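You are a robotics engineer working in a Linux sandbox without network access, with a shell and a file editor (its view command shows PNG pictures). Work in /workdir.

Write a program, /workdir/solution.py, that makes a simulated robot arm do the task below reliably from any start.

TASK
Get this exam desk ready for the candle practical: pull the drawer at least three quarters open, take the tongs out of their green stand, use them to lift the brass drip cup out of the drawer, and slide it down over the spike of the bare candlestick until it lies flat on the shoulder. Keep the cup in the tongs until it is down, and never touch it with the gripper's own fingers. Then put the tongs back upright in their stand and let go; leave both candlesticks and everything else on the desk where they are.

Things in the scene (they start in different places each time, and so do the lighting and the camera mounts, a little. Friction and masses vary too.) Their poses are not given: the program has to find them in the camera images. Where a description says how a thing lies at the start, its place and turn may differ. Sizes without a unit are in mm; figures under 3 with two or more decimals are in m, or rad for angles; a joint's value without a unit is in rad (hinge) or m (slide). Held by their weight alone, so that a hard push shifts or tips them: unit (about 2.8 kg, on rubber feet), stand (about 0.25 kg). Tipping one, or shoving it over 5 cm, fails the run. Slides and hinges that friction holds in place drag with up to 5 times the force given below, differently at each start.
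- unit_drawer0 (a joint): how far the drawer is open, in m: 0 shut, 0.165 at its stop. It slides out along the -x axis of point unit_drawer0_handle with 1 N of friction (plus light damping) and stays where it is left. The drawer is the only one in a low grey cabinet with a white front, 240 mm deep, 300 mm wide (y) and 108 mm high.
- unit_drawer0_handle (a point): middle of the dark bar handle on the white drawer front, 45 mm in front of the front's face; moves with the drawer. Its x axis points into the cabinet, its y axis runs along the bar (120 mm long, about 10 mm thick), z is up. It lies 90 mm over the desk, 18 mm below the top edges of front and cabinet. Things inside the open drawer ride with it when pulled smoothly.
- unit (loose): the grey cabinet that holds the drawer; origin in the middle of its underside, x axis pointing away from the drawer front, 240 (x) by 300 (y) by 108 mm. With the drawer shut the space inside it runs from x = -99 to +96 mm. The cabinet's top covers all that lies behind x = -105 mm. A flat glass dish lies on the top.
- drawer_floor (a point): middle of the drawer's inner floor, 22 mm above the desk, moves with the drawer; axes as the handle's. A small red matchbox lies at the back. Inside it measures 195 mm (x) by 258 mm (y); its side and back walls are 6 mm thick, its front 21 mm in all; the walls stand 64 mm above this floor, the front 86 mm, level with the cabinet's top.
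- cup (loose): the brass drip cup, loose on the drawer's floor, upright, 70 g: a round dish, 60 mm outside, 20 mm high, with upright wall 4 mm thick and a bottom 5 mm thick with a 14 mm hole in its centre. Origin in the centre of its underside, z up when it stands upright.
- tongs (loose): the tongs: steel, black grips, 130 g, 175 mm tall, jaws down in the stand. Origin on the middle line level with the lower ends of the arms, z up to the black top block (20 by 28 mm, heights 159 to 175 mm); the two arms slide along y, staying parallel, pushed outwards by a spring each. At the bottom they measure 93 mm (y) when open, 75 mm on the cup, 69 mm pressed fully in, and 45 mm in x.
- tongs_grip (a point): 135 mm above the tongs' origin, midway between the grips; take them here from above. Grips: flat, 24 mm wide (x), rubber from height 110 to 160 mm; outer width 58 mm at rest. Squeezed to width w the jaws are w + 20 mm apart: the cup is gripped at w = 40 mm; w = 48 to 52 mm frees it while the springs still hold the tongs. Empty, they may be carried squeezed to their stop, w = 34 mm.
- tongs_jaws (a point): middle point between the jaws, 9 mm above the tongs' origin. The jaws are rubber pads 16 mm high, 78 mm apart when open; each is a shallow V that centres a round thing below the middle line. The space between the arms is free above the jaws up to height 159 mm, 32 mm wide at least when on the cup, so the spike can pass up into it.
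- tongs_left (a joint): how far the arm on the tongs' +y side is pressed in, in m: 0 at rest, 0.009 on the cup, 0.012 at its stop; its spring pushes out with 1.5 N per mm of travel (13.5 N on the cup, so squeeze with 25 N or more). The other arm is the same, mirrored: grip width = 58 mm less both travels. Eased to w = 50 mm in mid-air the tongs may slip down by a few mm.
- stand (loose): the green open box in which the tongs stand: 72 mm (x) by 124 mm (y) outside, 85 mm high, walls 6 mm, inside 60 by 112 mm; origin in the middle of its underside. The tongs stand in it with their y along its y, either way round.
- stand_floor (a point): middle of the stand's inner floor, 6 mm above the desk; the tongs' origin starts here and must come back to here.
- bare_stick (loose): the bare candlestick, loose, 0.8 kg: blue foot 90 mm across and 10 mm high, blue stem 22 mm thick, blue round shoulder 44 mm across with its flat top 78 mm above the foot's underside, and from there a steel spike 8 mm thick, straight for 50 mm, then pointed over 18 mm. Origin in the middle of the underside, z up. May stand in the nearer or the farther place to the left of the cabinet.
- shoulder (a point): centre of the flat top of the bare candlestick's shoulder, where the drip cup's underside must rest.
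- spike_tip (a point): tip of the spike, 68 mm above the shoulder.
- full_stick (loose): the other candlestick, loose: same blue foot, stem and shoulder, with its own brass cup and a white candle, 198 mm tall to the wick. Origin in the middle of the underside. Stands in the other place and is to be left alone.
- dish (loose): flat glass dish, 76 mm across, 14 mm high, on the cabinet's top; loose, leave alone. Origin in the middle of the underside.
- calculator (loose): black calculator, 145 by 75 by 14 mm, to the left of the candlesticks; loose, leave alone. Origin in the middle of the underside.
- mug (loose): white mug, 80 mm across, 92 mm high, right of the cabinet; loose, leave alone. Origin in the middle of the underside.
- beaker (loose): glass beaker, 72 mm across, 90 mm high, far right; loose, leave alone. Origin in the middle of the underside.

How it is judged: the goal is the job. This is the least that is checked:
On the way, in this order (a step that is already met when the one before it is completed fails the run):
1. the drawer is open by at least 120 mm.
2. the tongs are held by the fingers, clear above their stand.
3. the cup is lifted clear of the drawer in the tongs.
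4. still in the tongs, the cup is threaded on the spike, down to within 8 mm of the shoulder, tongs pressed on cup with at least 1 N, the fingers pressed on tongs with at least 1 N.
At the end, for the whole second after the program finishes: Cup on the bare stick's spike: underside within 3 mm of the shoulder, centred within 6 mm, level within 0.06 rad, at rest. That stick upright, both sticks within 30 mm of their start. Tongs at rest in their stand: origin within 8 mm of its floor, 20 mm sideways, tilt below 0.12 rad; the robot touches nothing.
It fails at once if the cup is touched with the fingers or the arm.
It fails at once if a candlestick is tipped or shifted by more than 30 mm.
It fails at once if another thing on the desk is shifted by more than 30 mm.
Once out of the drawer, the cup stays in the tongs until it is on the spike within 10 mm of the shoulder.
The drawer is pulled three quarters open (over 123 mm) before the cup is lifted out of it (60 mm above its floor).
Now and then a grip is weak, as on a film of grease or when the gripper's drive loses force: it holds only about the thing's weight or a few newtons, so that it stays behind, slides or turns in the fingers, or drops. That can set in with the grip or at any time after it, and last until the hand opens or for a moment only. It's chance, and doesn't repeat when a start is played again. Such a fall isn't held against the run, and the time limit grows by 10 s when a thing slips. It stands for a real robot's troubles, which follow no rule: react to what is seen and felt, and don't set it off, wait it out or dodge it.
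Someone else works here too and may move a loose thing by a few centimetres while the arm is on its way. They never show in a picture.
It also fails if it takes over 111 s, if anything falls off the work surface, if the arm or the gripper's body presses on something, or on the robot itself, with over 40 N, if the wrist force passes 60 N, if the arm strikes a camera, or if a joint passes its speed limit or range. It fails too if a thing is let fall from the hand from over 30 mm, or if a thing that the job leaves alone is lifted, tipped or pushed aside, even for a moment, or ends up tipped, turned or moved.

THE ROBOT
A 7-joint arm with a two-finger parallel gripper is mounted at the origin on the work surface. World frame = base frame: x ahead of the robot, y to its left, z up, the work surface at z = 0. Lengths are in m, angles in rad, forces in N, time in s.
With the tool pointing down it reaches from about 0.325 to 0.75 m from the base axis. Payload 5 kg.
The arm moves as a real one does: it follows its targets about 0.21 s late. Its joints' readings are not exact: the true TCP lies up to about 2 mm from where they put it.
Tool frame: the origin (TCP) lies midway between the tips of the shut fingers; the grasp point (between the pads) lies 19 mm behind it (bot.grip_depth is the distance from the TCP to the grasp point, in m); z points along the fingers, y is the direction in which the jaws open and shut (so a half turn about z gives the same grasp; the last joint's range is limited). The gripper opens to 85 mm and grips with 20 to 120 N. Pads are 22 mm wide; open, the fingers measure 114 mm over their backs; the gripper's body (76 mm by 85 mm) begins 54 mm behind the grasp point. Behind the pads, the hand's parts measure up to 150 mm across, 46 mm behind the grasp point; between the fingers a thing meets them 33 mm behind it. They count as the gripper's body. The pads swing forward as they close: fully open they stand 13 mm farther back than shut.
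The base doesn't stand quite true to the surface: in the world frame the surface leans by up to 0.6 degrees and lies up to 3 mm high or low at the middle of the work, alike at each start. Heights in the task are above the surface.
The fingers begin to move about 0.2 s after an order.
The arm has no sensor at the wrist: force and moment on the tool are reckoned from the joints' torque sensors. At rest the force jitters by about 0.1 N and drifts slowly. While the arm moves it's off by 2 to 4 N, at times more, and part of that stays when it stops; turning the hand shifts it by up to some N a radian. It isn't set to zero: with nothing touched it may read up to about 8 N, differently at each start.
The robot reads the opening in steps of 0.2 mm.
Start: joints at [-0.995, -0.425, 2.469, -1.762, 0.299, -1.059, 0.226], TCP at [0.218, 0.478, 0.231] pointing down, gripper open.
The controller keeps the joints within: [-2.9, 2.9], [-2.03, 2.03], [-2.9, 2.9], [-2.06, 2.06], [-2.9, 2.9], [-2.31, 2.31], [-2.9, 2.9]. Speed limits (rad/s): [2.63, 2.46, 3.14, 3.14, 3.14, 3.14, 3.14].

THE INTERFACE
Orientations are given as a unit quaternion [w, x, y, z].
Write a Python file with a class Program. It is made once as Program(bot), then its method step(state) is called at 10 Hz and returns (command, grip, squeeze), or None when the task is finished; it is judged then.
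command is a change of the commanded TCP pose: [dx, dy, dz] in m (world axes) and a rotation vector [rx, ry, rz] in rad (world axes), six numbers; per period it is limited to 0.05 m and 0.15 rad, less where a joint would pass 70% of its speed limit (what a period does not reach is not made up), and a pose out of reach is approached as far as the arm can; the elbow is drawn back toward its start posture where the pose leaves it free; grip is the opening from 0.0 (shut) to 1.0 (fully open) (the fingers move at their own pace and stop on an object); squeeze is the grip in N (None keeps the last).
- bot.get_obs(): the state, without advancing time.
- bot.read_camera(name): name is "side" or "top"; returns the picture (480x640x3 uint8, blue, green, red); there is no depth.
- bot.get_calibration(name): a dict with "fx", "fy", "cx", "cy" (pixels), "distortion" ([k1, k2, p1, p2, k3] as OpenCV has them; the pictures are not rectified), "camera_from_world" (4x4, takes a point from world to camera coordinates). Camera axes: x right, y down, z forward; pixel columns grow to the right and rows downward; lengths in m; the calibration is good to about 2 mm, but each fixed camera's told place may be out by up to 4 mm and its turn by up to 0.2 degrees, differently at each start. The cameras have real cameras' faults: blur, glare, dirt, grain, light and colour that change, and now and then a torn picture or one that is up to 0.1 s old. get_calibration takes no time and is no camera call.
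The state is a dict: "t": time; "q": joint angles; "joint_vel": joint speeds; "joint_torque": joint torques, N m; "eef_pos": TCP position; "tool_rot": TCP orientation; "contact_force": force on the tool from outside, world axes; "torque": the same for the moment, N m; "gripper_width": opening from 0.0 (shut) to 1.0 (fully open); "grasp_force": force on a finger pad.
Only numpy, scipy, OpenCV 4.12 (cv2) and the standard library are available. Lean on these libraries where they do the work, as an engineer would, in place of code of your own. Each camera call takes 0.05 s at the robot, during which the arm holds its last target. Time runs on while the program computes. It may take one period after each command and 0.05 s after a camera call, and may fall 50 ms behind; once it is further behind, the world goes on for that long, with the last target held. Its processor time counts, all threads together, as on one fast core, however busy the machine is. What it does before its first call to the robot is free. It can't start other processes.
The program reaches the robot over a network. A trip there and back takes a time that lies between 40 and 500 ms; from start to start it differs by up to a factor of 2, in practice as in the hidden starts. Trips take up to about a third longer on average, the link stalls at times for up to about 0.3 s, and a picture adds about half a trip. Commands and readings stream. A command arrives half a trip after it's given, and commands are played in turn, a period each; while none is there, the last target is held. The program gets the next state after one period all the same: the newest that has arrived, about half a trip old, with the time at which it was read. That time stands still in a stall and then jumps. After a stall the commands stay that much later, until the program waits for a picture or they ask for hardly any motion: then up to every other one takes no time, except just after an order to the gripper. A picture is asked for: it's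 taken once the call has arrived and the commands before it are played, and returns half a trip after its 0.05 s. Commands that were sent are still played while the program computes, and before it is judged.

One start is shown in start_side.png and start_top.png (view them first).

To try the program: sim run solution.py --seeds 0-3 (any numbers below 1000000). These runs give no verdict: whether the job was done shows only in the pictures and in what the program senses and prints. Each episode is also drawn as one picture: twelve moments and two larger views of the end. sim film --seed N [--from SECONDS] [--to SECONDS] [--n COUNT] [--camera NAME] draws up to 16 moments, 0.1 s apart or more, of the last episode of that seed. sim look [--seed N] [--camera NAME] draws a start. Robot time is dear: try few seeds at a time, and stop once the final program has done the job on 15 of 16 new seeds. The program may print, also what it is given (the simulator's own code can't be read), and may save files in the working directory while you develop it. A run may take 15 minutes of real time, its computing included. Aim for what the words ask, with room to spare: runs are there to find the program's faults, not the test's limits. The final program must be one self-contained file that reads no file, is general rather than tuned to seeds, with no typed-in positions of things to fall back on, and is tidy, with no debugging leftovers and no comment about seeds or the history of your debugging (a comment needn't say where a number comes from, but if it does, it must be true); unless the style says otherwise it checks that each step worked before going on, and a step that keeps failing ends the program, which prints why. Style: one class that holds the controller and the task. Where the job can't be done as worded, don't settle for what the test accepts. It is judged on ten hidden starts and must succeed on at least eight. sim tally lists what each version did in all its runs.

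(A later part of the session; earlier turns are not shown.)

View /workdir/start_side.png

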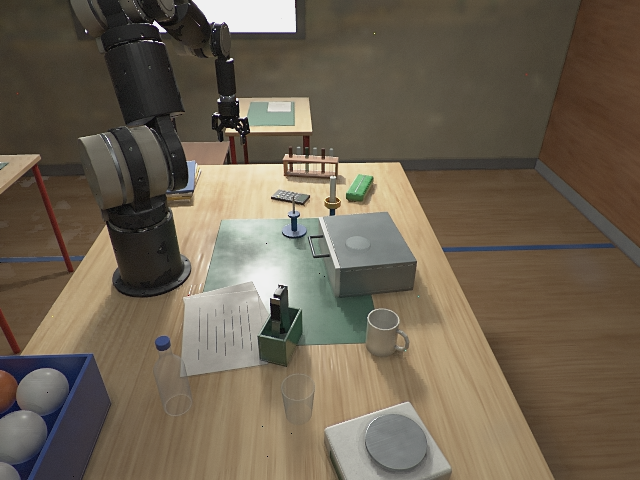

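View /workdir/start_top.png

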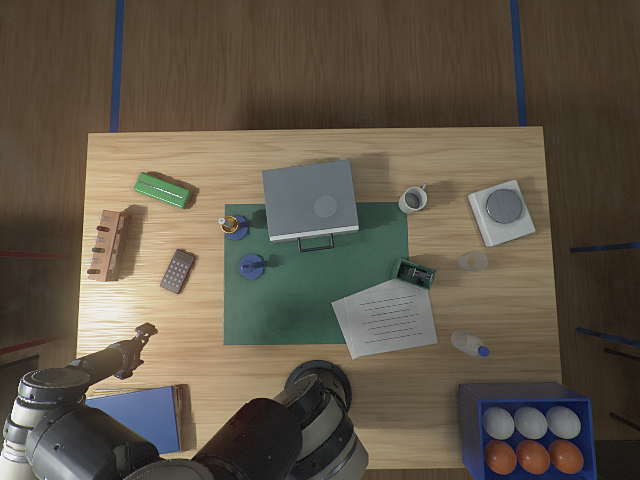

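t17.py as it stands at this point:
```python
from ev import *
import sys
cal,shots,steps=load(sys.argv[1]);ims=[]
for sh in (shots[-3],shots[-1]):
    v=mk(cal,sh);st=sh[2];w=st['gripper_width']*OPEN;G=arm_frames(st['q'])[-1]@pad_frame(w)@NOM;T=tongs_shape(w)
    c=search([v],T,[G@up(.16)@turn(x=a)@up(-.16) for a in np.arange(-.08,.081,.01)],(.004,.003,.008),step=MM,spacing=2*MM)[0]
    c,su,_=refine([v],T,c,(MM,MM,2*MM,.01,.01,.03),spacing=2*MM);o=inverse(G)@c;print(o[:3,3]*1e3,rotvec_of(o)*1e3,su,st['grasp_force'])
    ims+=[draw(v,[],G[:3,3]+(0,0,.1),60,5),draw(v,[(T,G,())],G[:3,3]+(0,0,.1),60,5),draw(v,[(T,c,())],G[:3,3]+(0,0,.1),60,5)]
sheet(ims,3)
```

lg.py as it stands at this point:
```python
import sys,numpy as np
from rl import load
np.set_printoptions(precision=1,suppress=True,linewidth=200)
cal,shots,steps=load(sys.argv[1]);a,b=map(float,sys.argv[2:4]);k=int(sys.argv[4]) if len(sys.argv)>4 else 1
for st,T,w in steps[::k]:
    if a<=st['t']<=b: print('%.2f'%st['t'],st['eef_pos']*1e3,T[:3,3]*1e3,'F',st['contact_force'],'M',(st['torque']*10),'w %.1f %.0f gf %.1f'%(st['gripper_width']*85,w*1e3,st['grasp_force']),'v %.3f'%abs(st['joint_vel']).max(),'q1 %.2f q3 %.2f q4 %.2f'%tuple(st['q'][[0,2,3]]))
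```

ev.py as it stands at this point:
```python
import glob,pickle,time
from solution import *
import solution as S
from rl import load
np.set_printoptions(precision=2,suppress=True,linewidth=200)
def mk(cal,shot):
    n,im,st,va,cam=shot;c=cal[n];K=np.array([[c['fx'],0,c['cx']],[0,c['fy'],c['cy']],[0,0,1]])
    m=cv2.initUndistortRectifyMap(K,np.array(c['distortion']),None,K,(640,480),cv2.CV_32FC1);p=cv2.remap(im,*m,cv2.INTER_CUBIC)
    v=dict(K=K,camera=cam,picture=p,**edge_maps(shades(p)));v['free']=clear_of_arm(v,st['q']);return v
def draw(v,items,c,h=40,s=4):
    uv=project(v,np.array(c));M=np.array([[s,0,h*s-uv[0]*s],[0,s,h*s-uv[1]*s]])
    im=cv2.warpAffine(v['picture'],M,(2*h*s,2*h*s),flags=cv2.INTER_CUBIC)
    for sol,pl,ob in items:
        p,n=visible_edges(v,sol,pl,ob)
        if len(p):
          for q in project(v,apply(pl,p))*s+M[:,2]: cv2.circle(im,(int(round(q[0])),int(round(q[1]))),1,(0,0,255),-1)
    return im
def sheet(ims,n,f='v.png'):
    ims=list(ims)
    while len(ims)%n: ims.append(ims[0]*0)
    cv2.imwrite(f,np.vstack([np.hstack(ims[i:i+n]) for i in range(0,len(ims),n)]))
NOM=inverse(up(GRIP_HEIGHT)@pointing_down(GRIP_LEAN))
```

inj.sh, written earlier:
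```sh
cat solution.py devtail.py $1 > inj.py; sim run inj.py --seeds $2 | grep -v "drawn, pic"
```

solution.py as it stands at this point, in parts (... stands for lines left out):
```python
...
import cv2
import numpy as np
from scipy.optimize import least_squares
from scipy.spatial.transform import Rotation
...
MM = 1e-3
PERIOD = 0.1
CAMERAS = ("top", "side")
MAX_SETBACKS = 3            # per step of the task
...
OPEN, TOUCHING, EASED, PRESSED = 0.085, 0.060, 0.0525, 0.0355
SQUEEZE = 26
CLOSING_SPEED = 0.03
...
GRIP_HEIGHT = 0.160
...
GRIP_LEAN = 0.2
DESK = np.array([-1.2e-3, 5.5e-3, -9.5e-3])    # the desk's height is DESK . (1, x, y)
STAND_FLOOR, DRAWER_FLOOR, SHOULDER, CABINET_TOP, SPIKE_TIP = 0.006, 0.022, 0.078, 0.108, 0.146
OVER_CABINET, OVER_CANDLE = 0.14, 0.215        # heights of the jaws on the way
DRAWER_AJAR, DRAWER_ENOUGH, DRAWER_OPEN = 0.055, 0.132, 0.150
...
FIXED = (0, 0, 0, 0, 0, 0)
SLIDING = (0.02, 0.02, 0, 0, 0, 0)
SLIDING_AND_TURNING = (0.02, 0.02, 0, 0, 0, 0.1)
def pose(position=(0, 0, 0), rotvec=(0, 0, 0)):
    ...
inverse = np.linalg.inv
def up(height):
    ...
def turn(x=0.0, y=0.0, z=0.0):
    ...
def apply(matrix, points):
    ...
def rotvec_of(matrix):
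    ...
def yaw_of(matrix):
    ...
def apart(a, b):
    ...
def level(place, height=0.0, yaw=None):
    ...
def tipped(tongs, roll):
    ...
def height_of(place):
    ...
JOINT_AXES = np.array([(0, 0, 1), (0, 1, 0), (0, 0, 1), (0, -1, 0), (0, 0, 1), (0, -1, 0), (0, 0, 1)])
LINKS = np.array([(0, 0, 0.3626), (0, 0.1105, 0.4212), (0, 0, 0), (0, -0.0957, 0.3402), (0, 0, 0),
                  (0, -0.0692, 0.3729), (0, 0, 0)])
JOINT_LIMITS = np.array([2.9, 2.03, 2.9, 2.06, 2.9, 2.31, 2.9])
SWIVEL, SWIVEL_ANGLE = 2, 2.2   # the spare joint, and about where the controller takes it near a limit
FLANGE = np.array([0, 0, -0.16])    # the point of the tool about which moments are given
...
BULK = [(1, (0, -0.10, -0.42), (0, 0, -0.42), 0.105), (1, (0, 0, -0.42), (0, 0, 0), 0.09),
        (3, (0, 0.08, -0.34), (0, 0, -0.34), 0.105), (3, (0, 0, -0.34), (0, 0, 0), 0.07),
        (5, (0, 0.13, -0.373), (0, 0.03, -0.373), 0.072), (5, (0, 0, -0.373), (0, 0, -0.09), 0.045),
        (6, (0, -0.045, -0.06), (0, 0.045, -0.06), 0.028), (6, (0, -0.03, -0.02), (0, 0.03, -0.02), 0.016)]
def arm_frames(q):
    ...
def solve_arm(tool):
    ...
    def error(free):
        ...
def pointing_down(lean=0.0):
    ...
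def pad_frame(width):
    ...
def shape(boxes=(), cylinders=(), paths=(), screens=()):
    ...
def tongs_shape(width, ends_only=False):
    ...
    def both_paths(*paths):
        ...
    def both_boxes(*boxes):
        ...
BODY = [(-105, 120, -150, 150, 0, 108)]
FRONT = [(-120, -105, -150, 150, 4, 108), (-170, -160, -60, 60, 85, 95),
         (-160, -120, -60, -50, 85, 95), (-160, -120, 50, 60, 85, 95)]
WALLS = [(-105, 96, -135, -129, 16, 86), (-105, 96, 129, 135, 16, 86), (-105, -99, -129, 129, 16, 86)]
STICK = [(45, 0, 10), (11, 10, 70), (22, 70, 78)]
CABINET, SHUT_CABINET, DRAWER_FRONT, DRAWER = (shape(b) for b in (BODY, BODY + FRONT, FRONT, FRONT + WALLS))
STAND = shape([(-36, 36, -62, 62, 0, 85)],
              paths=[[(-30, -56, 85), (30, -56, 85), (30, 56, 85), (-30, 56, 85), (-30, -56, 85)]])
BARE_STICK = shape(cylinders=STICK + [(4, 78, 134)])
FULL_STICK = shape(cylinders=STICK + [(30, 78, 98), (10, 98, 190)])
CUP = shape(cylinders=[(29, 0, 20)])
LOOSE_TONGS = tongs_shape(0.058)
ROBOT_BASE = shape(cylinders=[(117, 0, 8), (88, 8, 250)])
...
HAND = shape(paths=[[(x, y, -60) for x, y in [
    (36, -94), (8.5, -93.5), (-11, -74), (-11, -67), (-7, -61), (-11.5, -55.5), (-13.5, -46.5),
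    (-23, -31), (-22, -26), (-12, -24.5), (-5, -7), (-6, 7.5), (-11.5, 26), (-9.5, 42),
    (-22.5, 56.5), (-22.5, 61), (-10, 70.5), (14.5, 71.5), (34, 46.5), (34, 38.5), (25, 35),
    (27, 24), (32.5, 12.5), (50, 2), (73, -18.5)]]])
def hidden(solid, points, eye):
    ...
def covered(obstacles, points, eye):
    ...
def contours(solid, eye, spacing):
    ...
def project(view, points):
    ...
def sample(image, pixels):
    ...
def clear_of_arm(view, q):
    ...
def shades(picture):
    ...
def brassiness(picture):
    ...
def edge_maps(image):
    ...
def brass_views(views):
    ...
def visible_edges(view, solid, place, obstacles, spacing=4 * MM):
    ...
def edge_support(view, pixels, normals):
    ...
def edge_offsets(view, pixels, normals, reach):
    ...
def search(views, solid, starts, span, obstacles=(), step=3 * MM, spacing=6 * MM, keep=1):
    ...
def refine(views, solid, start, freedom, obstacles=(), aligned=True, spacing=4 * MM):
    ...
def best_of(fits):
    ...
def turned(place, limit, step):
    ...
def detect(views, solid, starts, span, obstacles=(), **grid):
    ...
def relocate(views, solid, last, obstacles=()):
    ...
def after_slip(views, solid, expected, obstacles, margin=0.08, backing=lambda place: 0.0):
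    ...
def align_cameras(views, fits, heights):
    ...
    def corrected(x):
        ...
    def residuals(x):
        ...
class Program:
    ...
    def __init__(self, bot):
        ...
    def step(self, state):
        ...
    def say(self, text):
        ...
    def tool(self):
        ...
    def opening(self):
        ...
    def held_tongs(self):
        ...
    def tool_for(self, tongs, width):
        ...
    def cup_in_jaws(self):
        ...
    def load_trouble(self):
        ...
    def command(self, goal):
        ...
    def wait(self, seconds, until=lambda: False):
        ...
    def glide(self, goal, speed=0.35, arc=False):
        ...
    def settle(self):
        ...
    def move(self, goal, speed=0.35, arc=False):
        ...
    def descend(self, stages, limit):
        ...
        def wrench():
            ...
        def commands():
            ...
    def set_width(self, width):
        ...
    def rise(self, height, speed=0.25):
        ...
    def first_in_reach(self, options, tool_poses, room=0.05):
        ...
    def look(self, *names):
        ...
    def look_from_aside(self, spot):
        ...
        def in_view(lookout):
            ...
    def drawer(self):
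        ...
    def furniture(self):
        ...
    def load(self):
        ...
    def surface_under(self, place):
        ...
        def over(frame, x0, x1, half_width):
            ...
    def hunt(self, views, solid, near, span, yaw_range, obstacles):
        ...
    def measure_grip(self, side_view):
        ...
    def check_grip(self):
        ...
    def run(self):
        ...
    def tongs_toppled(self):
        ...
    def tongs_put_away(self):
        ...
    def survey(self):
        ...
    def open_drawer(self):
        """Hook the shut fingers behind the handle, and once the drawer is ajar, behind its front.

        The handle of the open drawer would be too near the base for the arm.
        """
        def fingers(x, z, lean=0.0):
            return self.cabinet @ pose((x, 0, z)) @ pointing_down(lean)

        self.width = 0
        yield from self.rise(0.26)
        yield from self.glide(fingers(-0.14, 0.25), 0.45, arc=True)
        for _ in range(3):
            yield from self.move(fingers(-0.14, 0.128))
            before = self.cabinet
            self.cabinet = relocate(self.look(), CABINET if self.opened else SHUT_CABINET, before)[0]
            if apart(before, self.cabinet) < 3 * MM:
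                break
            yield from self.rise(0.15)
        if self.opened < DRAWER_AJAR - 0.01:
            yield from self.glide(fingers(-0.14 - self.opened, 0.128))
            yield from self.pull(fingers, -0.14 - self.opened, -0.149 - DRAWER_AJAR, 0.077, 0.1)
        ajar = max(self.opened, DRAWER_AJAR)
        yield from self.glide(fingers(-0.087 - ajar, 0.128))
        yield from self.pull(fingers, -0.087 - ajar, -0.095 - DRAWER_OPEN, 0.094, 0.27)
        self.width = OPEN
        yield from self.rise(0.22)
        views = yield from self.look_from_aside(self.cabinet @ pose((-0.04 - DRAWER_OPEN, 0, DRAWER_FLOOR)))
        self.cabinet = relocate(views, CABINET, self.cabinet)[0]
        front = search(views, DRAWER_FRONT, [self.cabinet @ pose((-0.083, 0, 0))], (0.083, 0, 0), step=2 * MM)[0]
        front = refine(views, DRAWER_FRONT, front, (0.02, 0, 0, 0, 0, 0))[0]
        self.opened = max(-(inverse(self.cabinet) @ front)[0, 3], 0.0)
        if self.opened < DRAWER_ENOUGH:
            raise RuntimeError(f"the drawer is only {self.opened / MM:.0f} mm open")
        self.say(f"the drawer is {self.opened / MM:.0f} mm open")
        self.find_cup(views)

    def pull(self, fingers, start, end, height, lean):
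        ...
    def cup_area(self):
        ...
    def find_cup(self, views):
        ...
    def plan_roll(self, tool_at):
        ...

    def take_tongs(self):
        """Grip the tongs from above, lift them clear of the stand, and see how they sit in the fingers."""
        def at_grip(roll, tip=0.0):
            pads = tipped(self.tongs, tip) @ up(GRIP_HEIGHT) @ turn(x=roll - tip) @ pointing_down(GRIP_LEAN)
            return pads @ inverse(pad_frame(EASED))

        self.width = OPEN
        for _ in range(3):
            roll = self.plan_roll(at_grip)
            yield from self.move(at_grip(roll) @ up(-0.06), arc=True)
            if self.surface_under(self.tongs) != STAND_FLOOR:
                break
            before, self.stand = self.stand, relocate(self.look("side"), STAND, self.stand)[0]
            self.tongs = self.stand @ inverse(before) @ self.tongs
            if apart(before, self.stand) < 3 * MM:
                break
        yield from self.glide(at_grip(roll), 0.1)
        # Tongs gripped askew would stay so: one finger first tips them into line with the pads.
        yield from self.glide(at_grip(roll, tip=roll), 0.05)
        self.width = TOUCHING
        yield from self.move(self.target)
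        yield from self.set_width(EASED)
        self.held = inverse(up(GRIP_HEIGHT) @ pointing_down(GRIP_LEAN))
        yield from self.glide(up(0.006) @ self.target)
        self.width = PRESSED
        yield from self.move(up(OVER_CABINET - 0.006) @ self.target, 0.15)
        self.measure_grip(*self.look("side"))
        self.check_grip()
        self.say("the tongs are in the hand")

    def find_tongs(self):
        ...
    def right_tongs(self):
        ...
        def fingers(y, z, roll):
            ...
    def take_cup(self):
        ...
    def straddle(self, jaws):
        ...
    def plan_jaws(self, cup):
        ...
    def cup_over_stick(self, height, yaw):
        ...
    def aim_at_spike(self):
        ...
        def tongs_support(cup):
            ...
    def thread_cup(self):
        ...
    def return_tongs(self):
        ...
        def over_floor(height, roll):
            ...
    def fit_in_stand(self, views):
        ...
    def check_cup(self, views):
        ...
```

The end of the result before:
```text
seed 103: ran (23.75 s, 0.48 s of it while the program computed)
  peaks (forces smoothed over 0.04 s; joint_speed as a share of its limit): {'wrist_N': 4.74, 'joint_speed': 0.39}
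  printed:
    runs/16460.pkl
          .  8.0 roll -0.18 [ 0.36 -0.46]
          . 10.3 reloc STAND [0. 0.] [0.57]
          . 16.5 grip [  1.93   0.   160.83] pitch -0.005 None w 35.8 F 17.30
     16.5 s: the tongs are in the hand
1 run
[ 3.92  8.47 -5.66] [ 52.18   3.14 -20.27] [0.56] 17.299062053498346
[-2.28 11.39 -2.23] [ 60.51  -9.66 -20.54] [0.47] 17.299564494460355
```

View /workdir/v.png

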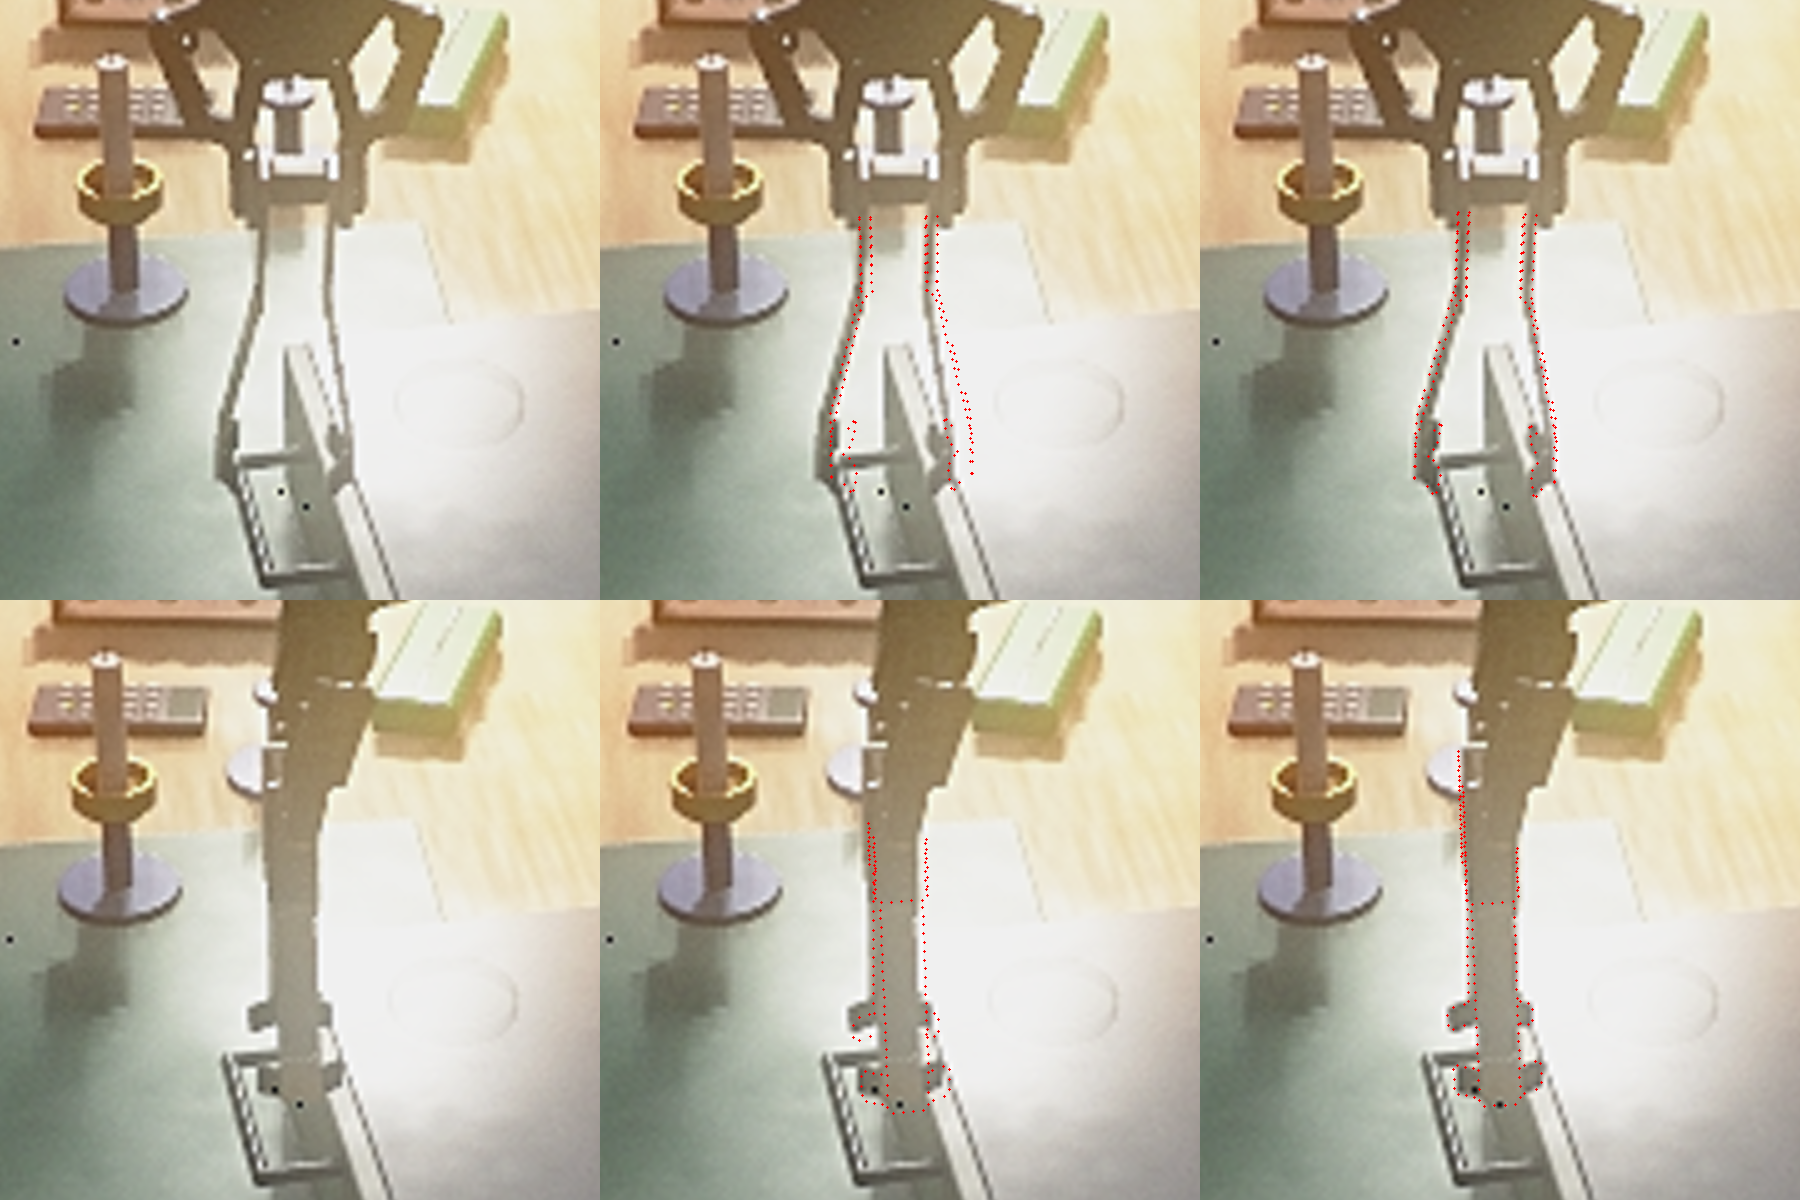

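```bash
cd /workdir && python3 - <<'E'
s=open('solution.py').read()
def r(a,b):
    global s
    assert s.count(a)==1,a
    s=s.replace(a,b)
r('''        self.width = OPEN
        for _ in range(3):
            roll = self.plan_roll(at_grip)
            yield from self.move(at_grip(roll) @ up(-0.06), arc=True)
            if self.surface_under(self.tongs) != STAND_FLOOR:
''','''        self.width = OPEN
        in_stand = self.surface_under(self.tongs) == STAND_FLOOR
        for _ in range(3):
            roll = self.plan_roll(at_grip)
            yield from self.move(at_grip(roll) @ up(-0.06), arc=True)
            if not in_stand:
''')
r('''        yield from self.glide(up(0.006) @ self.target)
        self.width = PRESSED
        yield from self.move(up(OVER''','''        yield from self.glide(up(0.006) @ self.target)
        if roll and in_stand:
            # Their foot may have slid aside meanwhile: the end wall of the stand pushes it back.
            gap = 0.013 + 0.026 * roll - (inverse(self.stand) @ self.tongs)[1, 3]
            yield from self.glide(pose(gap * self.stand[:3, 1]) @ self.target, 0.02)
            yield from self.wait(0.3)
        self.width = PRESSED
        yield from self.move(up(OVER''')
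open('solution.py','w').write(s)
E
sed -i 's/^        s.look()$/        relocate(s.look(), STAND, s.stand)/' injE.py
sh inj.sh injE.py 103; python3 t17.py 16460; python3 lg.py 16460 13 16 2; sh inj.sh injE.py 10; python3 t17.py 49652;  sh inj.sh injE.py 16; python3 t17.py 417
```

```text
seed 103: ran (25.36 s, 0.7 s of it while the program computed)
  peaks (forces smoothed over 0.04 s; joint_speed as a share of its limit): {'wrist_N': 4.79, 'joint_speed': 0.39}
  printed:
    runs/16460.pkl
          .  8.0 roll -0.18 [ 0.36 -0.46]
          . 10.3 reloc STAND [0. 0.] [0.57]
          . 17.5 grip [  2.02   0.   160.97] pitch 0.003 None w 35.8 F 15.79
     17.5 s: the tongs are in the hand
          . 20.4 reloc STAND [-0.18  0.7 ] [0.58 0.62]
          . 23.9 reloc STAND [-0.18  0.71] [0.58 0.62]
1 run
[-4.13 -0.01 -1.78] [3.42 6.89 7.21] [0.53] 15.60452476143837
[-3.5  -9.48  3.96] [-53.86  -6.04 -23.46] [0.44] 16.39530412852764
13.07 [ 351.4 -431.9  154.6] [ 351.6 -431.7  154.7] F [ 0.5 -1.5  4.8] M [-8.3 -5.3 -0.5] w 59.9 52 gf 0.2 v 0.004 q1 -2.81 q3 2.28 q4 -1.88
13.27 [ 351.5 -431.8  154.6] [ 351.6 -431.7  154.7] F [ 0.3 -1.4  4.5] M [-8.1 -5.1 -0.5] w 59.9 52 gf 0.2 v 0.001 q1 -2.81 q3 2.28 q4 -1.88
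13.47 [ 351.6 -431.8  154.7] [ 351.6 -431.7  154.7] F [-0.1 -0.4  7.9] M [-5.5 -2.8 -1.1] w 54.1 52 gf 3.7 v 0.002 q1 -2.81 q3 2.28 q4 -1.88
13.67 [ 351.6 -431.8  154.7] [ 351.6 -431.7  159.2] F [-0.1 -0.3  8.9] M [-5.  -2.4 -1.2] w 52.6 52 gf 5.0 v 0.001 q1 -2.81 q3 2.28 q4 -1.88
13.88 [ 351.6 -431.8  154.8] [ 351.5 -431.4  160.7] F [-0.2 -0.1  8.8] M [-4.9 -2.3 -1.3] w 52.6 52 gf 5.0 v 0.001 q1 -2.81 q3 2.28 q4 -1.88
14.07 [ 350.8 -431.5  156.3] [ 350.5 -428.7  160.7] F [-0.4 -1.3  2.7] M [-6.8 -4.3 -1.4] w 52.6 52 gf 4.7 v 0.054 q1 -2.81 q3 2.28 q4 -1.88
14.27 [ 351.7 -431.5  160. ] [ 349.3 -425.4  160.6] F [-0.7 -1.4  2.7] M [-6.1 -3.3 -2.2] w 52.6 52 gf 4.7 v 0.023 q1 -2.80 q3 2.27 q4 -1.88
14.47 [ 351.5 -430.2  160.7] [ 348.8 -423.9  160.6] F [-0.6 -1.4  3.1] M [-7.3 -4.  -2.1] w 52.6 52 gf 4.7 v 0.048 q1 -2.80 q3 2.27 q4 -1.88
14.67 [ 349.7 -427.3  160.7] [ 348.8 -423.9  160.6] F [ 0.3 -2.6  3.6] M [-10.3  -6.   -1.2] w 52.6 52 gf 3.9 v 0.053 q1 -2.79 q3 2.26 q4 -1.89
14.87 [ 349.4 -424.5  160.8] [ 348.8 -423.9  160.6] F [ 0.1 -2.2  3.2] M [-9.5 -5.2 -1.5] w 52.6 52 gf 3.5 v 0.024 q1 -2.78 q3 2.26 q4 -1.90
15.07 [ 349.  -424.   160.7] [ 348.8 -423.9  166.4] F [ 0.4 -2.5  3. ] M [-9.7 -5.9 -1.3] w 52.6 46 gf 3.5 v 0.004 q1 -2.78 q3 2.26 q4 -1.90
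15.27 [ 348.8 -424.   160.6] [ 348.8 -423.9  182.8] F [ 0.2 -2.5  2.9] M [-9.6 -5.6 -1.6] w 52.6 40 gf 3.5 v 0.002 q1 -2.78 q3 2.26 q4 -1.90
15.47 [ 347.7 -423.8  162.4] [ 348.8 -423.9  206.9] F [-0.6 -1.9  2.8] M [-8.3 -4.  -2.5] w 49.6 36 gf 5.9 v 0.085 q1 -2.77 q3 2.26 q4 -1.90
15.67 [ 348.2 -424.   173.8] [ 348.8 -423.9  234.6] F [ 0.9 -1.3  3.3] M [-7.5 -6.9  0.6] w 43.8 36 gf 10.2 v 0.194 q1 -2.76 q3 2.23 q4 -1.89
15.88 [ 349.2 -423.8  195.2] [ 348.8 -423.9  261.1] F [ 0.7 -0.6  2.5] M [-6.  -5.4  0.8] w 37.8 36 gf 14.6 v 0.297 q1 -2.74 q3 2.20 q4 -1.87
seed 10: ran (25.97 s, 0.86 s of it while the program computed)
  peaks (forces smoothed over 0.04 s; joint_speed as a share of its limit): {'wrist_N': 5.06, 'joint_speed': 0.39}
  printed:
    runs/49652.pkl
          .  8.1 roll -0.21 [ 0.42 -0.41]
          . 10.7 reloc STAND [0. 0.] [0.48]
          . 17.7 grip [ -0.22  -0.   161.11] pitch 0.001 None w 35.8 F 16.42
     17.7 s: the tongs are in the hand
          . 21.4 reloc STAND [0.04 0.14] [0.57 0.54]
          . 24.5 reloc STAND [0.04 0.09] [0.59 0.54]
1 run
[-4.19 -0.61 -0.15] [ 4.86  2.74 -7.57] [0.52] 16.19245500303805
[-0.41  3.32 -4.33] [ 29.78  -1.64 -17.71] [0.53] 15.87056147865951
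seed 16: ran (24.74 s, 0.69 s of it while the program computed)
  peaks (forces smoothed over 0.04 s; joint_speed as a share of its limit): {'wrist_N': 10.46, 'joint_speed': 0.39}
  printed:
    runs/417.pkl
          .  7.9 roll -0.06 [ 0.48 -0.35]
          . 10.4 reloc STAND [0. 0.] [0.54]
          . 17.0 grip [  1.54  -0.   161.39] pitch -0.001 None w 35.8 F 16.19
     17.0 s: the tongs are in the hand
          . 20.3 reloc STAND [0.1  0.11] [0.52 0.55]
          . 23.3 reloc STAND [0.28 0.09] [0.5  0.56]
1 run
[-0.82  0.83 -6.75] [5.55 4.24 1.12] [0.38] 15.746468268334866
[-1.5   3.19 -6.45] [ 23.73  -7.14 -17.25] [0.56] 16.051297802478075
```

```bash
cd /workdir && awk 'length>120' solution.py; grep -n "SPRING_FORCE\|STRAIGHTENING" solution.py; sim run solution.py --seeds 200-203
```

```text
seed 200: ran (65.65 s, 1.51 s of it while the program computed)
  peaks (forces smoothed over 0.04 s; joint_speed as a share of its limit): {'wrist_N': 14.32, 'joint_speed': 0.37}
  printed:
     17.7 s: the drawer is 150 mm open
     24.9 s: the tongs are in the hand
     34.8 s: the cup is in the tongs
     49.6 s: the cup is down on the shoulder
     64.2 s: done: the cup is on the shoulder and the tongs are back in their stand
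seed 201: ran (66.64 s, 1.5 s of it while the program computed)
  peaks (forces smoothed over 0.04 s; joint_speed as a share of its limit): {'wrist_N': 13.91, 'joint_speed': 0.37}
  printed:
     18.8 s: the drawer is 149 mm open
     26.0 s: the tongs are in the hand
     35.5 s: the cup is in the tongs
     49.8 s: the cup is down on the shoulder
     65.2 s: done: the cup is on the shoulder and the tongs are back in their stand
seed 202: ran (63.6 s, 1.18 s of it while the program computed)
  peaks (forces smoothed over 0.04 s; joint_speed as a share of its limit): {'wrist_N': 11.85, 'joint_speed': 0.39}
  printed:
     18.4 s: the drawer is 149 mm open
     25.2 s: the tongs are in the hand
     34.1 s: the cup is in the tongs
     48.1 s: the cup is down on the shoulder
     62.2 s: done: the cup is on the shoulder and the tongs are back in their stand
seed 203: ran (61.98 s, 1.39 s of it while the program computed)
  peaks (forces smoothed over 0.04 s; joint_speed as a share of its limit): {'wrist_N': 15.89, 'joint_speed': 0.38}
  printed:
     17.1 s: the drawer is 149 mm open
     24.0 s: the tongs are in the hand
     33.1 s: the cup is in the tongs
     47.3 s: the cup is down on the shoulder
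     60.5 s: done: the cup is on the shoulder and the tongs are back in their stand
seed 200 drawn, picture: /workdir/pics/film_60_200.png
seed 201 drawn, picture: /workdir/pics/film_60_201.png
seed 202 drawn, picture: /workdir/pics/film_60_202.png
seed 203 drawn, picture: /workdir/pics/film_60_203.png
4 run
```

```bash
cd /workdir && cat > ends.py <<'E'
import sys,glob,cv2,numpy as np,os
rows=[]
for s in sys.argv[1:]:
    im=cv2.imread(max(glob.glob('pics/film_*_%s.png'%s),key=os.path.getmtime))[675:]
    a=cv2.resize(im[140:330,130:470],None,fx=1.6,fy=1.6,interpolation=cv2.INTER_CUBIC)
    b=cv2.resize(im[110:400,790:1000],(220,304),interpolation=cv2.INTER_CUBIC)
    c=cv2.resize(im[125:225,830:930],(304,304),interpolation=cv2.INTER_CUBIC)
    d=cv2.resize(im[270:400,800:920],(280,304),interpolation=cv2.INTER_CUBIC)
    r=np.hstack([a,b,c,d]);cv2.putText(r,s,(5,20),0,.7,(0,0,255),2);rows.append(r)
cv2.imwrite('v.png',np.vstack(rows))
E
python3 ends.py 200 201 202 203
```

View /workdir/v.png

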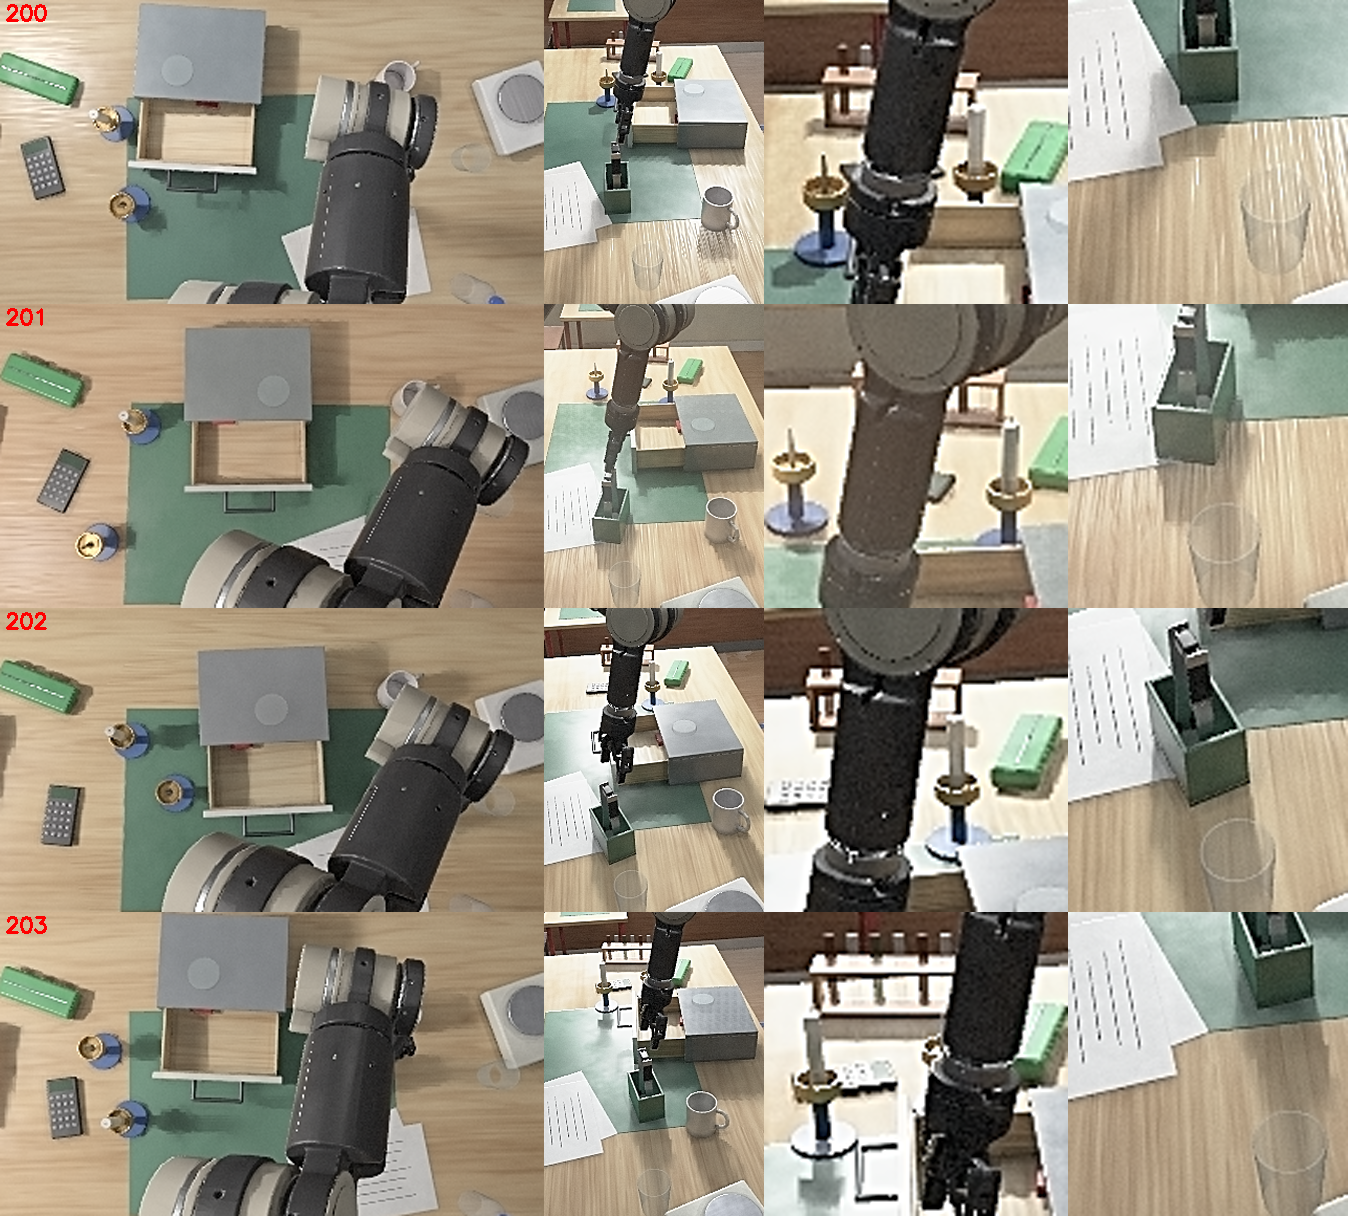

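```bash
cd /workdir && sim run solution.py --seeds 204-207 | grep -v drawn; python3 ends.py 204 205 206 207
```

View /workdir/v.png

```text
seed 204: ran (66.46 s, 1.48 s of it while the program computed)
  peaks (forces smoothed over 0.04 s; joint_speed as a share of its limit): {'wrist_N': 14.38, 'joint_speed': 0.36}
  printed:
     18.5 s: the drawer is 149 mm open
     27.3 s: the tongs are in the hand
     36.1 s: the cup is in the tongs
     51.3 s: the cup is down on the shoulder
     65.0 s: done: the cup is on the shoulder and the tongs are back in their stand
seed 205: ran (70.63 s, 1.48 s of it while the program computed)
  peaks (forces smoothed over 0.04 s; joint_speed as a share of its limit): {'wrist_N': 12.22, 'joint_speed': 0.45}
  printed:
     19.0 s: the drawer is 150 mm open
     28.8 s: the tongs are in the hand
     38.7 s: the cup is in the tongs
     54.7 s: the cup is down on the shoulder
     69.2 s: done: the cup is on the shoulder and the tongs are back in their stand
seed 206: ran (63.36 s, 1.38 s of it while the program computed)
  peaks (forces smoothed over 0.04 s; joint_speed as a share of its limit): {'wrist_N': 15.67, 'joint_speed': 0.36}
  printed:
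     17.6 s: the drawer is 149 mm open
     24.7 s: the tongs are in the hand
     33.9 s: the cup is in the tongs
     48.8 s: the cup is down on the shoulder
     61.9 s: done: the cup is on the shoulder and the tongs are back in their stand
seed 207: ran (47.87 s, 0.68 s of it while the program computed)
  peaks (forces smoothed over 0.04 s; joint_speed as a share of its limit): {'wrist_N': 3.14, 'joint_speed': 0.42}
  printed:
     18.6 s: the drawer is 149 mm open
     26.4 s: take tongs: the arm does not get to its goal
     33.1 s: take tongs: the arm does not get to its goal
     39.8 s: take tongs: the arm does not get to its goal
     46.4 s: take tongs: the arm does not get to its goal
     46.4 s: giving up: 'take tongs' keeps failing
4 run
```

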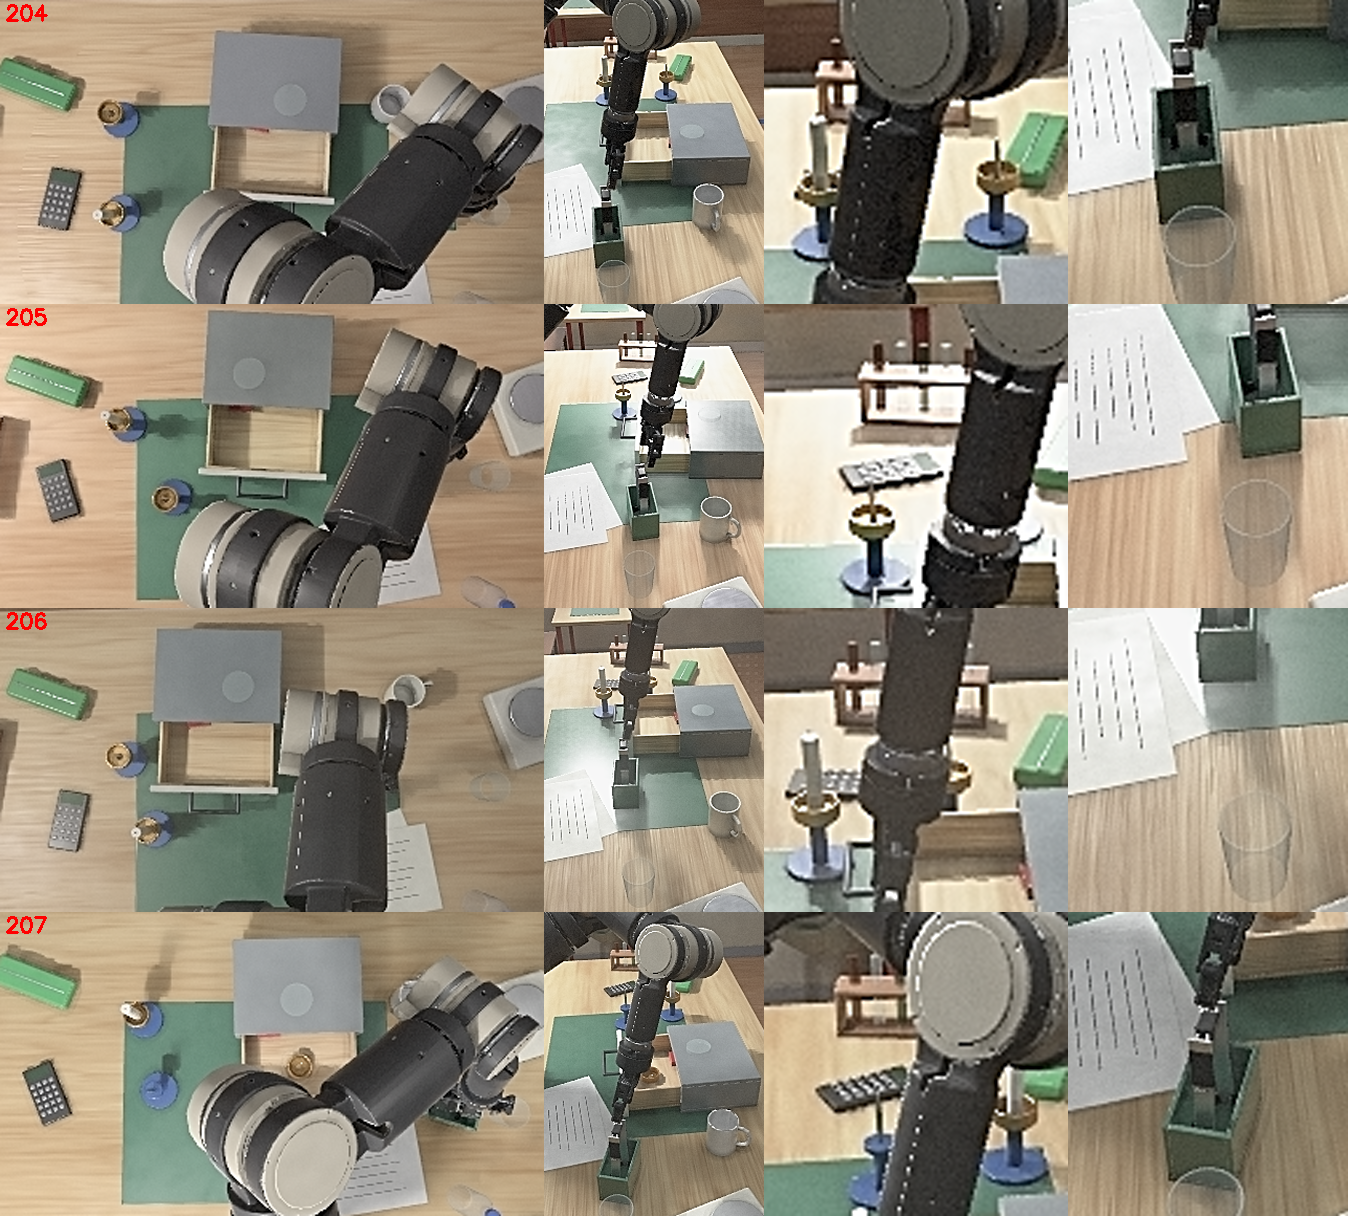

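```bash
cd /workdir && cat > injF.py <<'E'

_Dev = Program
class Program(_Dev):
    def run(s):
        yield from s.survey()
        _log(s.stand[:2, 3], yaw_of(s.stand))
        s.look()
E
sh inj.sh injF.py 207; ls -t runs | head -1; python3 - <<'E'
from ev import *
import os
for f in sorted(glob.glob('runs/*'),key=os.path.getmtime):
    cal,shots,steps=load(f);st=shots[-1][3]['stand'];print(f,st[:2,3],'%.2f'%yaw_of(st),shots[-1][3]['cabinet'][:2,3],'%.2f'%yaw_of(shots[-1][3]['cabinet']))
T=st@up(STAND_FLOOR)
for lean in (.3,.2,.1,0):
  for r in (0,-.1,-.2,-.27,-.35,-.45):
    o=[]
    for tip,back in((0,0),(0,.06),(r,0)):
        q,m=solve_arm(tipped(T,tip)@up(GRIP_HEIGHT)@turn(x=r-tip)@pointing_down(lean)@inverse(pad_frame(EASED))@up(-back));o+=['%.3f'%m,q]
    print(lean,r,*o)
E
```

```text
seed 207: ran (3.09 s, 0.62 s of it while the program computed)
  peaks (forces smoothed over 0.04 s; joint_speed as a share of its limit): {'wrist_N': 0.04, 'joint_speed': 0.0}
  printed:
    runs/36947.pkl
          .  0.6 [ 0.4  -0.46] -0.27983632356871546
1 run
36947.pkl
runs/7813.pkl [ 0.39 -0.27] -0.25 [0.68 0.11] 0.11
runs/19407.pkl [ 0.43 -0.17] -0.26 [0.75 0.12] -0.10
runs/16548.pkl [ 0.43 -0.29] 0.16 [0.65 0.04] 0.02
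runs/41273.pkl [ 0.42 -0.37] -0.08 [ 0.68 -0.09] -0.10
runs/52934.pkl [ 0.46 -0.34] 0.09 [0.74 0.04] 0.07
runs/22720.pkl [ 0.38 -0.31] 0.10 [0.66 0.01] -0.07
runs/10580.pkl [ 0.44 -0.28] -0.16 [0.71 0.05] 0.06
runs/40677.pkl [ 0.42 -0.42] 0.28 [ 0.68 -0.06] -0.03
runs/33482.pkl [ 0.41 -0.22] -0.21 [0.68 0.15] -0.08
runs/5456.pkl [ 0.42 -0.19] 0.25 [0.66 0.13] -0.11
runs/14482.pkl [ 0.44 -0.38] 0.25 [ 0.75 -0.03] -0.06
runs/28635.pkl [ 0.39 -0.21] -0.16 [0.7  0.08] -0.12
runs/21402.pkl [ 0.39 -0.23] 0.13 [0.66 0.13] -0.05
runs/41783.pkl [ 0.37 -0.41] 0.38 [ 0.67 -0.07] 0.08
runs/15031.pkl [ 0.44 -0.39] 0.02 [ 0.7  -0.03] -0.11
runs/12604.pkl [ 0.34 -0.38] -0.39 [ 0.68 -0.08] -0.03
runs/16460.pkl [ 0.36 -0.46] 0.34 [ 0.67 -0.13] 0.08
runs/49652.pkl [ 0.42 -0.41] -0.28 [ 0.69 -0.08] -0.09
runs/417.pkl [ 0.48 -0.35] -0.09 [ 0.73 -0.04] -0.04
runs/36947.pkl [ 0.4  -0.46] -0.28 [ 0.68 -0.1 ] 0.02
0.3 0 -0.302 [-3.2  -1.17  2.2  -1.08  0.72 -1.51 -0.59] -0.345 [-3.24 -1.14  2.2  -0.91  0.69 -1.66 -0.52] -0.302 [-3.2  -1.17  2.2  -1.08  0.72 -1.51 -0.59]
0.3 -0.1 -0.222 [-3.12 -1.15  2.2  -1.18  0.65 -1.41 -0.54] -0.245 [-3.14 -1.1   2.2  -1.04  0.6  -1.55 -0.47] -0.186 [-3.09 -1.13  2.2  -1.21  0.64 -1.4  -0.52]
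0.3 -0.2 -0.144 [-3.04 -1.14  2.2  -1.27  0.57 -1.32 -0.47] -0.151 [-3.05 -1.08  2.2  -1.15  0.52 -1.46 -0.41] -0.076 [-2.98 -1.11  2.2  -1.32  0.57 -1.31 -0.44]
0.3 -0.27 -0.093 [-2.99 -1.13  2.2  -1.33  0.53 -1.26 -0.42] -0.089 [-2.99 -1.07  2.2  -1.22  0.46 -1.4  -0.36] -0.003 [-2.9  -1.1   2.2  -1.39  0.52 -1.26 -0.37]
0.3 -0.35 -0.036 [-2.94 -1.14  2.2  -1.39  0.47 -1.2  -0.35] -0.022 [-2.92 -1.06  2.2  -1.3   0.4  -1.33 -0.29] 0.076 [-2.82 -1.1   2.2  -1.46  0.47 -1.21 -0.29]
0.3 -0.45 0.029 [-2.87 -1.15  2.2  -1.46  0.41 -1.13 -0.26] 0.054 [-2.85 -1.07  2.2  -1.38  0.33 -1.26 -0.2 ] 0.167 [-2.73 -1.12  2.2  -1.53  0.42 -1.15 -0.18]
0.2 0 -0.265 [-3.16 -1.1   2.2  -1.22  0.74 -1.37 -0.65] -0.287 [-3.19 -1.04  2.2  -1.1   0.68 -1.5  -0.58] -0.265 [-3.16 -1.1   2.2  -1.22  0.74 -1.37 -0.65]
0.2 -0.1 -0.182 [-3.08 -1.08  2.2  -1.32  0.67 -1.27 -0.59] -0.186 [-3.09 -1.    2.2  -1.22  0.59 -1.39 -0.52] -0.145 [-3.05 -1.06  2.2  -1.35  0.66 -1.26 -0.57]
0.2 -0.2 -0.101 [-3.   -1.06  2.2  -1.41  0.59 -1.17 -0.51] -0.089 [-2.99 -0.98  2.2  -1.33  0.51 -1.3  -0.44] -0.030 [-2.93 -1.03  2.2  -1.46  0.58 -1.17 -0.47]
0.2 -0.27 -0.047 [-2.95 -1.06  2.2  -1.46  0.54 -1.11 -0.46] -0.025 [-2.92 -0.97  2.2  -1.4   0.45 -1.23 -0.38] 0.046 [-2.85 -1.02  2.2  -1.53  0.53 -1.11 -0.39]
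0.2 -0.35 0.011 [-2.89 -1.07  2.2  -1.52  0.48 -1.04 -0.38] 0.045 [-2.86 -0.96  2.2  -1.47  0.38 -1.17 -0.3 ] 0.129 [-2.77 -1.03  2.2  -1.59  0.47 -1.05 -0.3 ]
0.2 -0.45 0.080 [-2.82 -1.08  2.2  -1.59  0.41 -0.97 -0.28] 0.125 [-2.78 -0.98  2.2  -1.55  0.31 -1.09 -0.2 ] 0.224 [-2.68 -1.05  2.2  -1.66  0.41 -0.99 -0.19]
0.1 0 -0.234 [-3.13 -1.03  2.2  -1.35  0.78 -1.24 -0.71] -0.240 [-3.14 -0.95  2.2  -1.27  0.69 -1.36 -0.64] -0.234 [-3.13 -1.03  2.2  -1.35  0.78 -1.24 -0.71]
0.1 -0.1 -0.148 [-3.05 -1.    2.2  -1.44  0.7  -1.14 -0.64] -0.135 [-3.03 -0.91  2.2  -1.38  0.59 -1.24 -0.56] -0.110 [-3.01 -0.98  2.2  -1.48  0.69 -1.13 -0.62]
0.1 -0.2 -0.064 [-2.96 -0.99  2.2  -1.53  0.62 -1.03 -0.56] -0.034 [-2.93 -0.88  2.2  -1.49  0.5  -1.14 -0.47] 0.010 [-2.89 -0.95  2.2  -1.59  0.6  -1.02 -0.51]
0.1 -0.27 -0.008 [-2.91 -0.99  2.2  -1.59  0.56 -0.96 -0.5 ] 0.034 [-2.87 -0.87  2.2  -1.56  0.43 -1.07 -0.4 ] 0.091 [-2.81 -0.95  2.2  -1.65  0.54 -0.96 -0.42]
0.1 -0.35 0.054 [-2.85 -1.    2.2  -1.65  0.5  -0.89 -0.42] 0.107 [-2.79 -0.87  2.2  -1.63  0.36 -1.   -0.31] 0.178 [-2.72 -0.95  2.2  -1.72  0.47 -0.89 -0.32]
0.1 -0.45 0.126 [-2.77 -1.02  2.2  -1.72  0.42 -0.81 -0.31] 0.191 [-2.71 -0.88  2.2  -1.71  0.27 -0.92 -0.19] 0.265 [-2.62 -0.98  2.2  -1.8   0.4  -0.83 -0.19]
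0 0 -0.209 [-3.11 -0.96  2.2  -1.47  0.82 -1.12 -0.78] -0.200 [-3.1  -0.86  2.2  -1.42  0.71 -1.22 -0.69] -0.209 [-3.11 -0.96  2.2  -1.47  0.82 -1.12 -0.78]
0 -0.1 -0.121 [-3.02 -0.94  2.2  -1.56  0.74 -1.01 -0.71] -0.090 [-2.99 -0.81  2.2  -1.53  0.6  -1.09 -0.61] -0.081 [-2.98 -0.91  2.2  -1.59  0.73 -1.   -0.68]
0 -0.2 -0.034 [-2.93 -0.92  2.2  -1.65  0.66 -0.89 -0.62] 0.017 [-2.88 -0.78  2.2  -1.64  0.49 -0.98 -0.5 ] 0.046 [-2.85 -0.88  2.2  -1.7   0.63 -0.88 -0.56]
0 -0.27 0.025 [-2.87 -0.92  2.2  -1.71  0.6  -0.82 -0.56] 0.089 [-2.81 -0.77  2.2  -1.71  0.41 -0.91 -0.41] 0.131 [-2.77 -0.87  2.2  -1.77  0.56 -0.81 -0.46]
0 -0.35 0.090 [-2.81 -0.93  2.2  -1.77  0.53 -0.74 -0.47] 0.166 [-2.73 -0.76  2.2  -1.78  0.32 -0.83 -0.3 ] 0.213 [-2.68 -0.88  2.2  -1.85  0.48 -0.74 -0.34]
0 -0.45 0.165 [-2.74 -0.96  2.2  -1.84  0.45 -0.65 -0.35] 0.190 [-2.65 -0.78  2.2  -1.87  0.22 -0.75 -0.16] 0.138 [-2.57 -0.92  2.2  -1.92  0.4  -0.66 -0.2 ]
```

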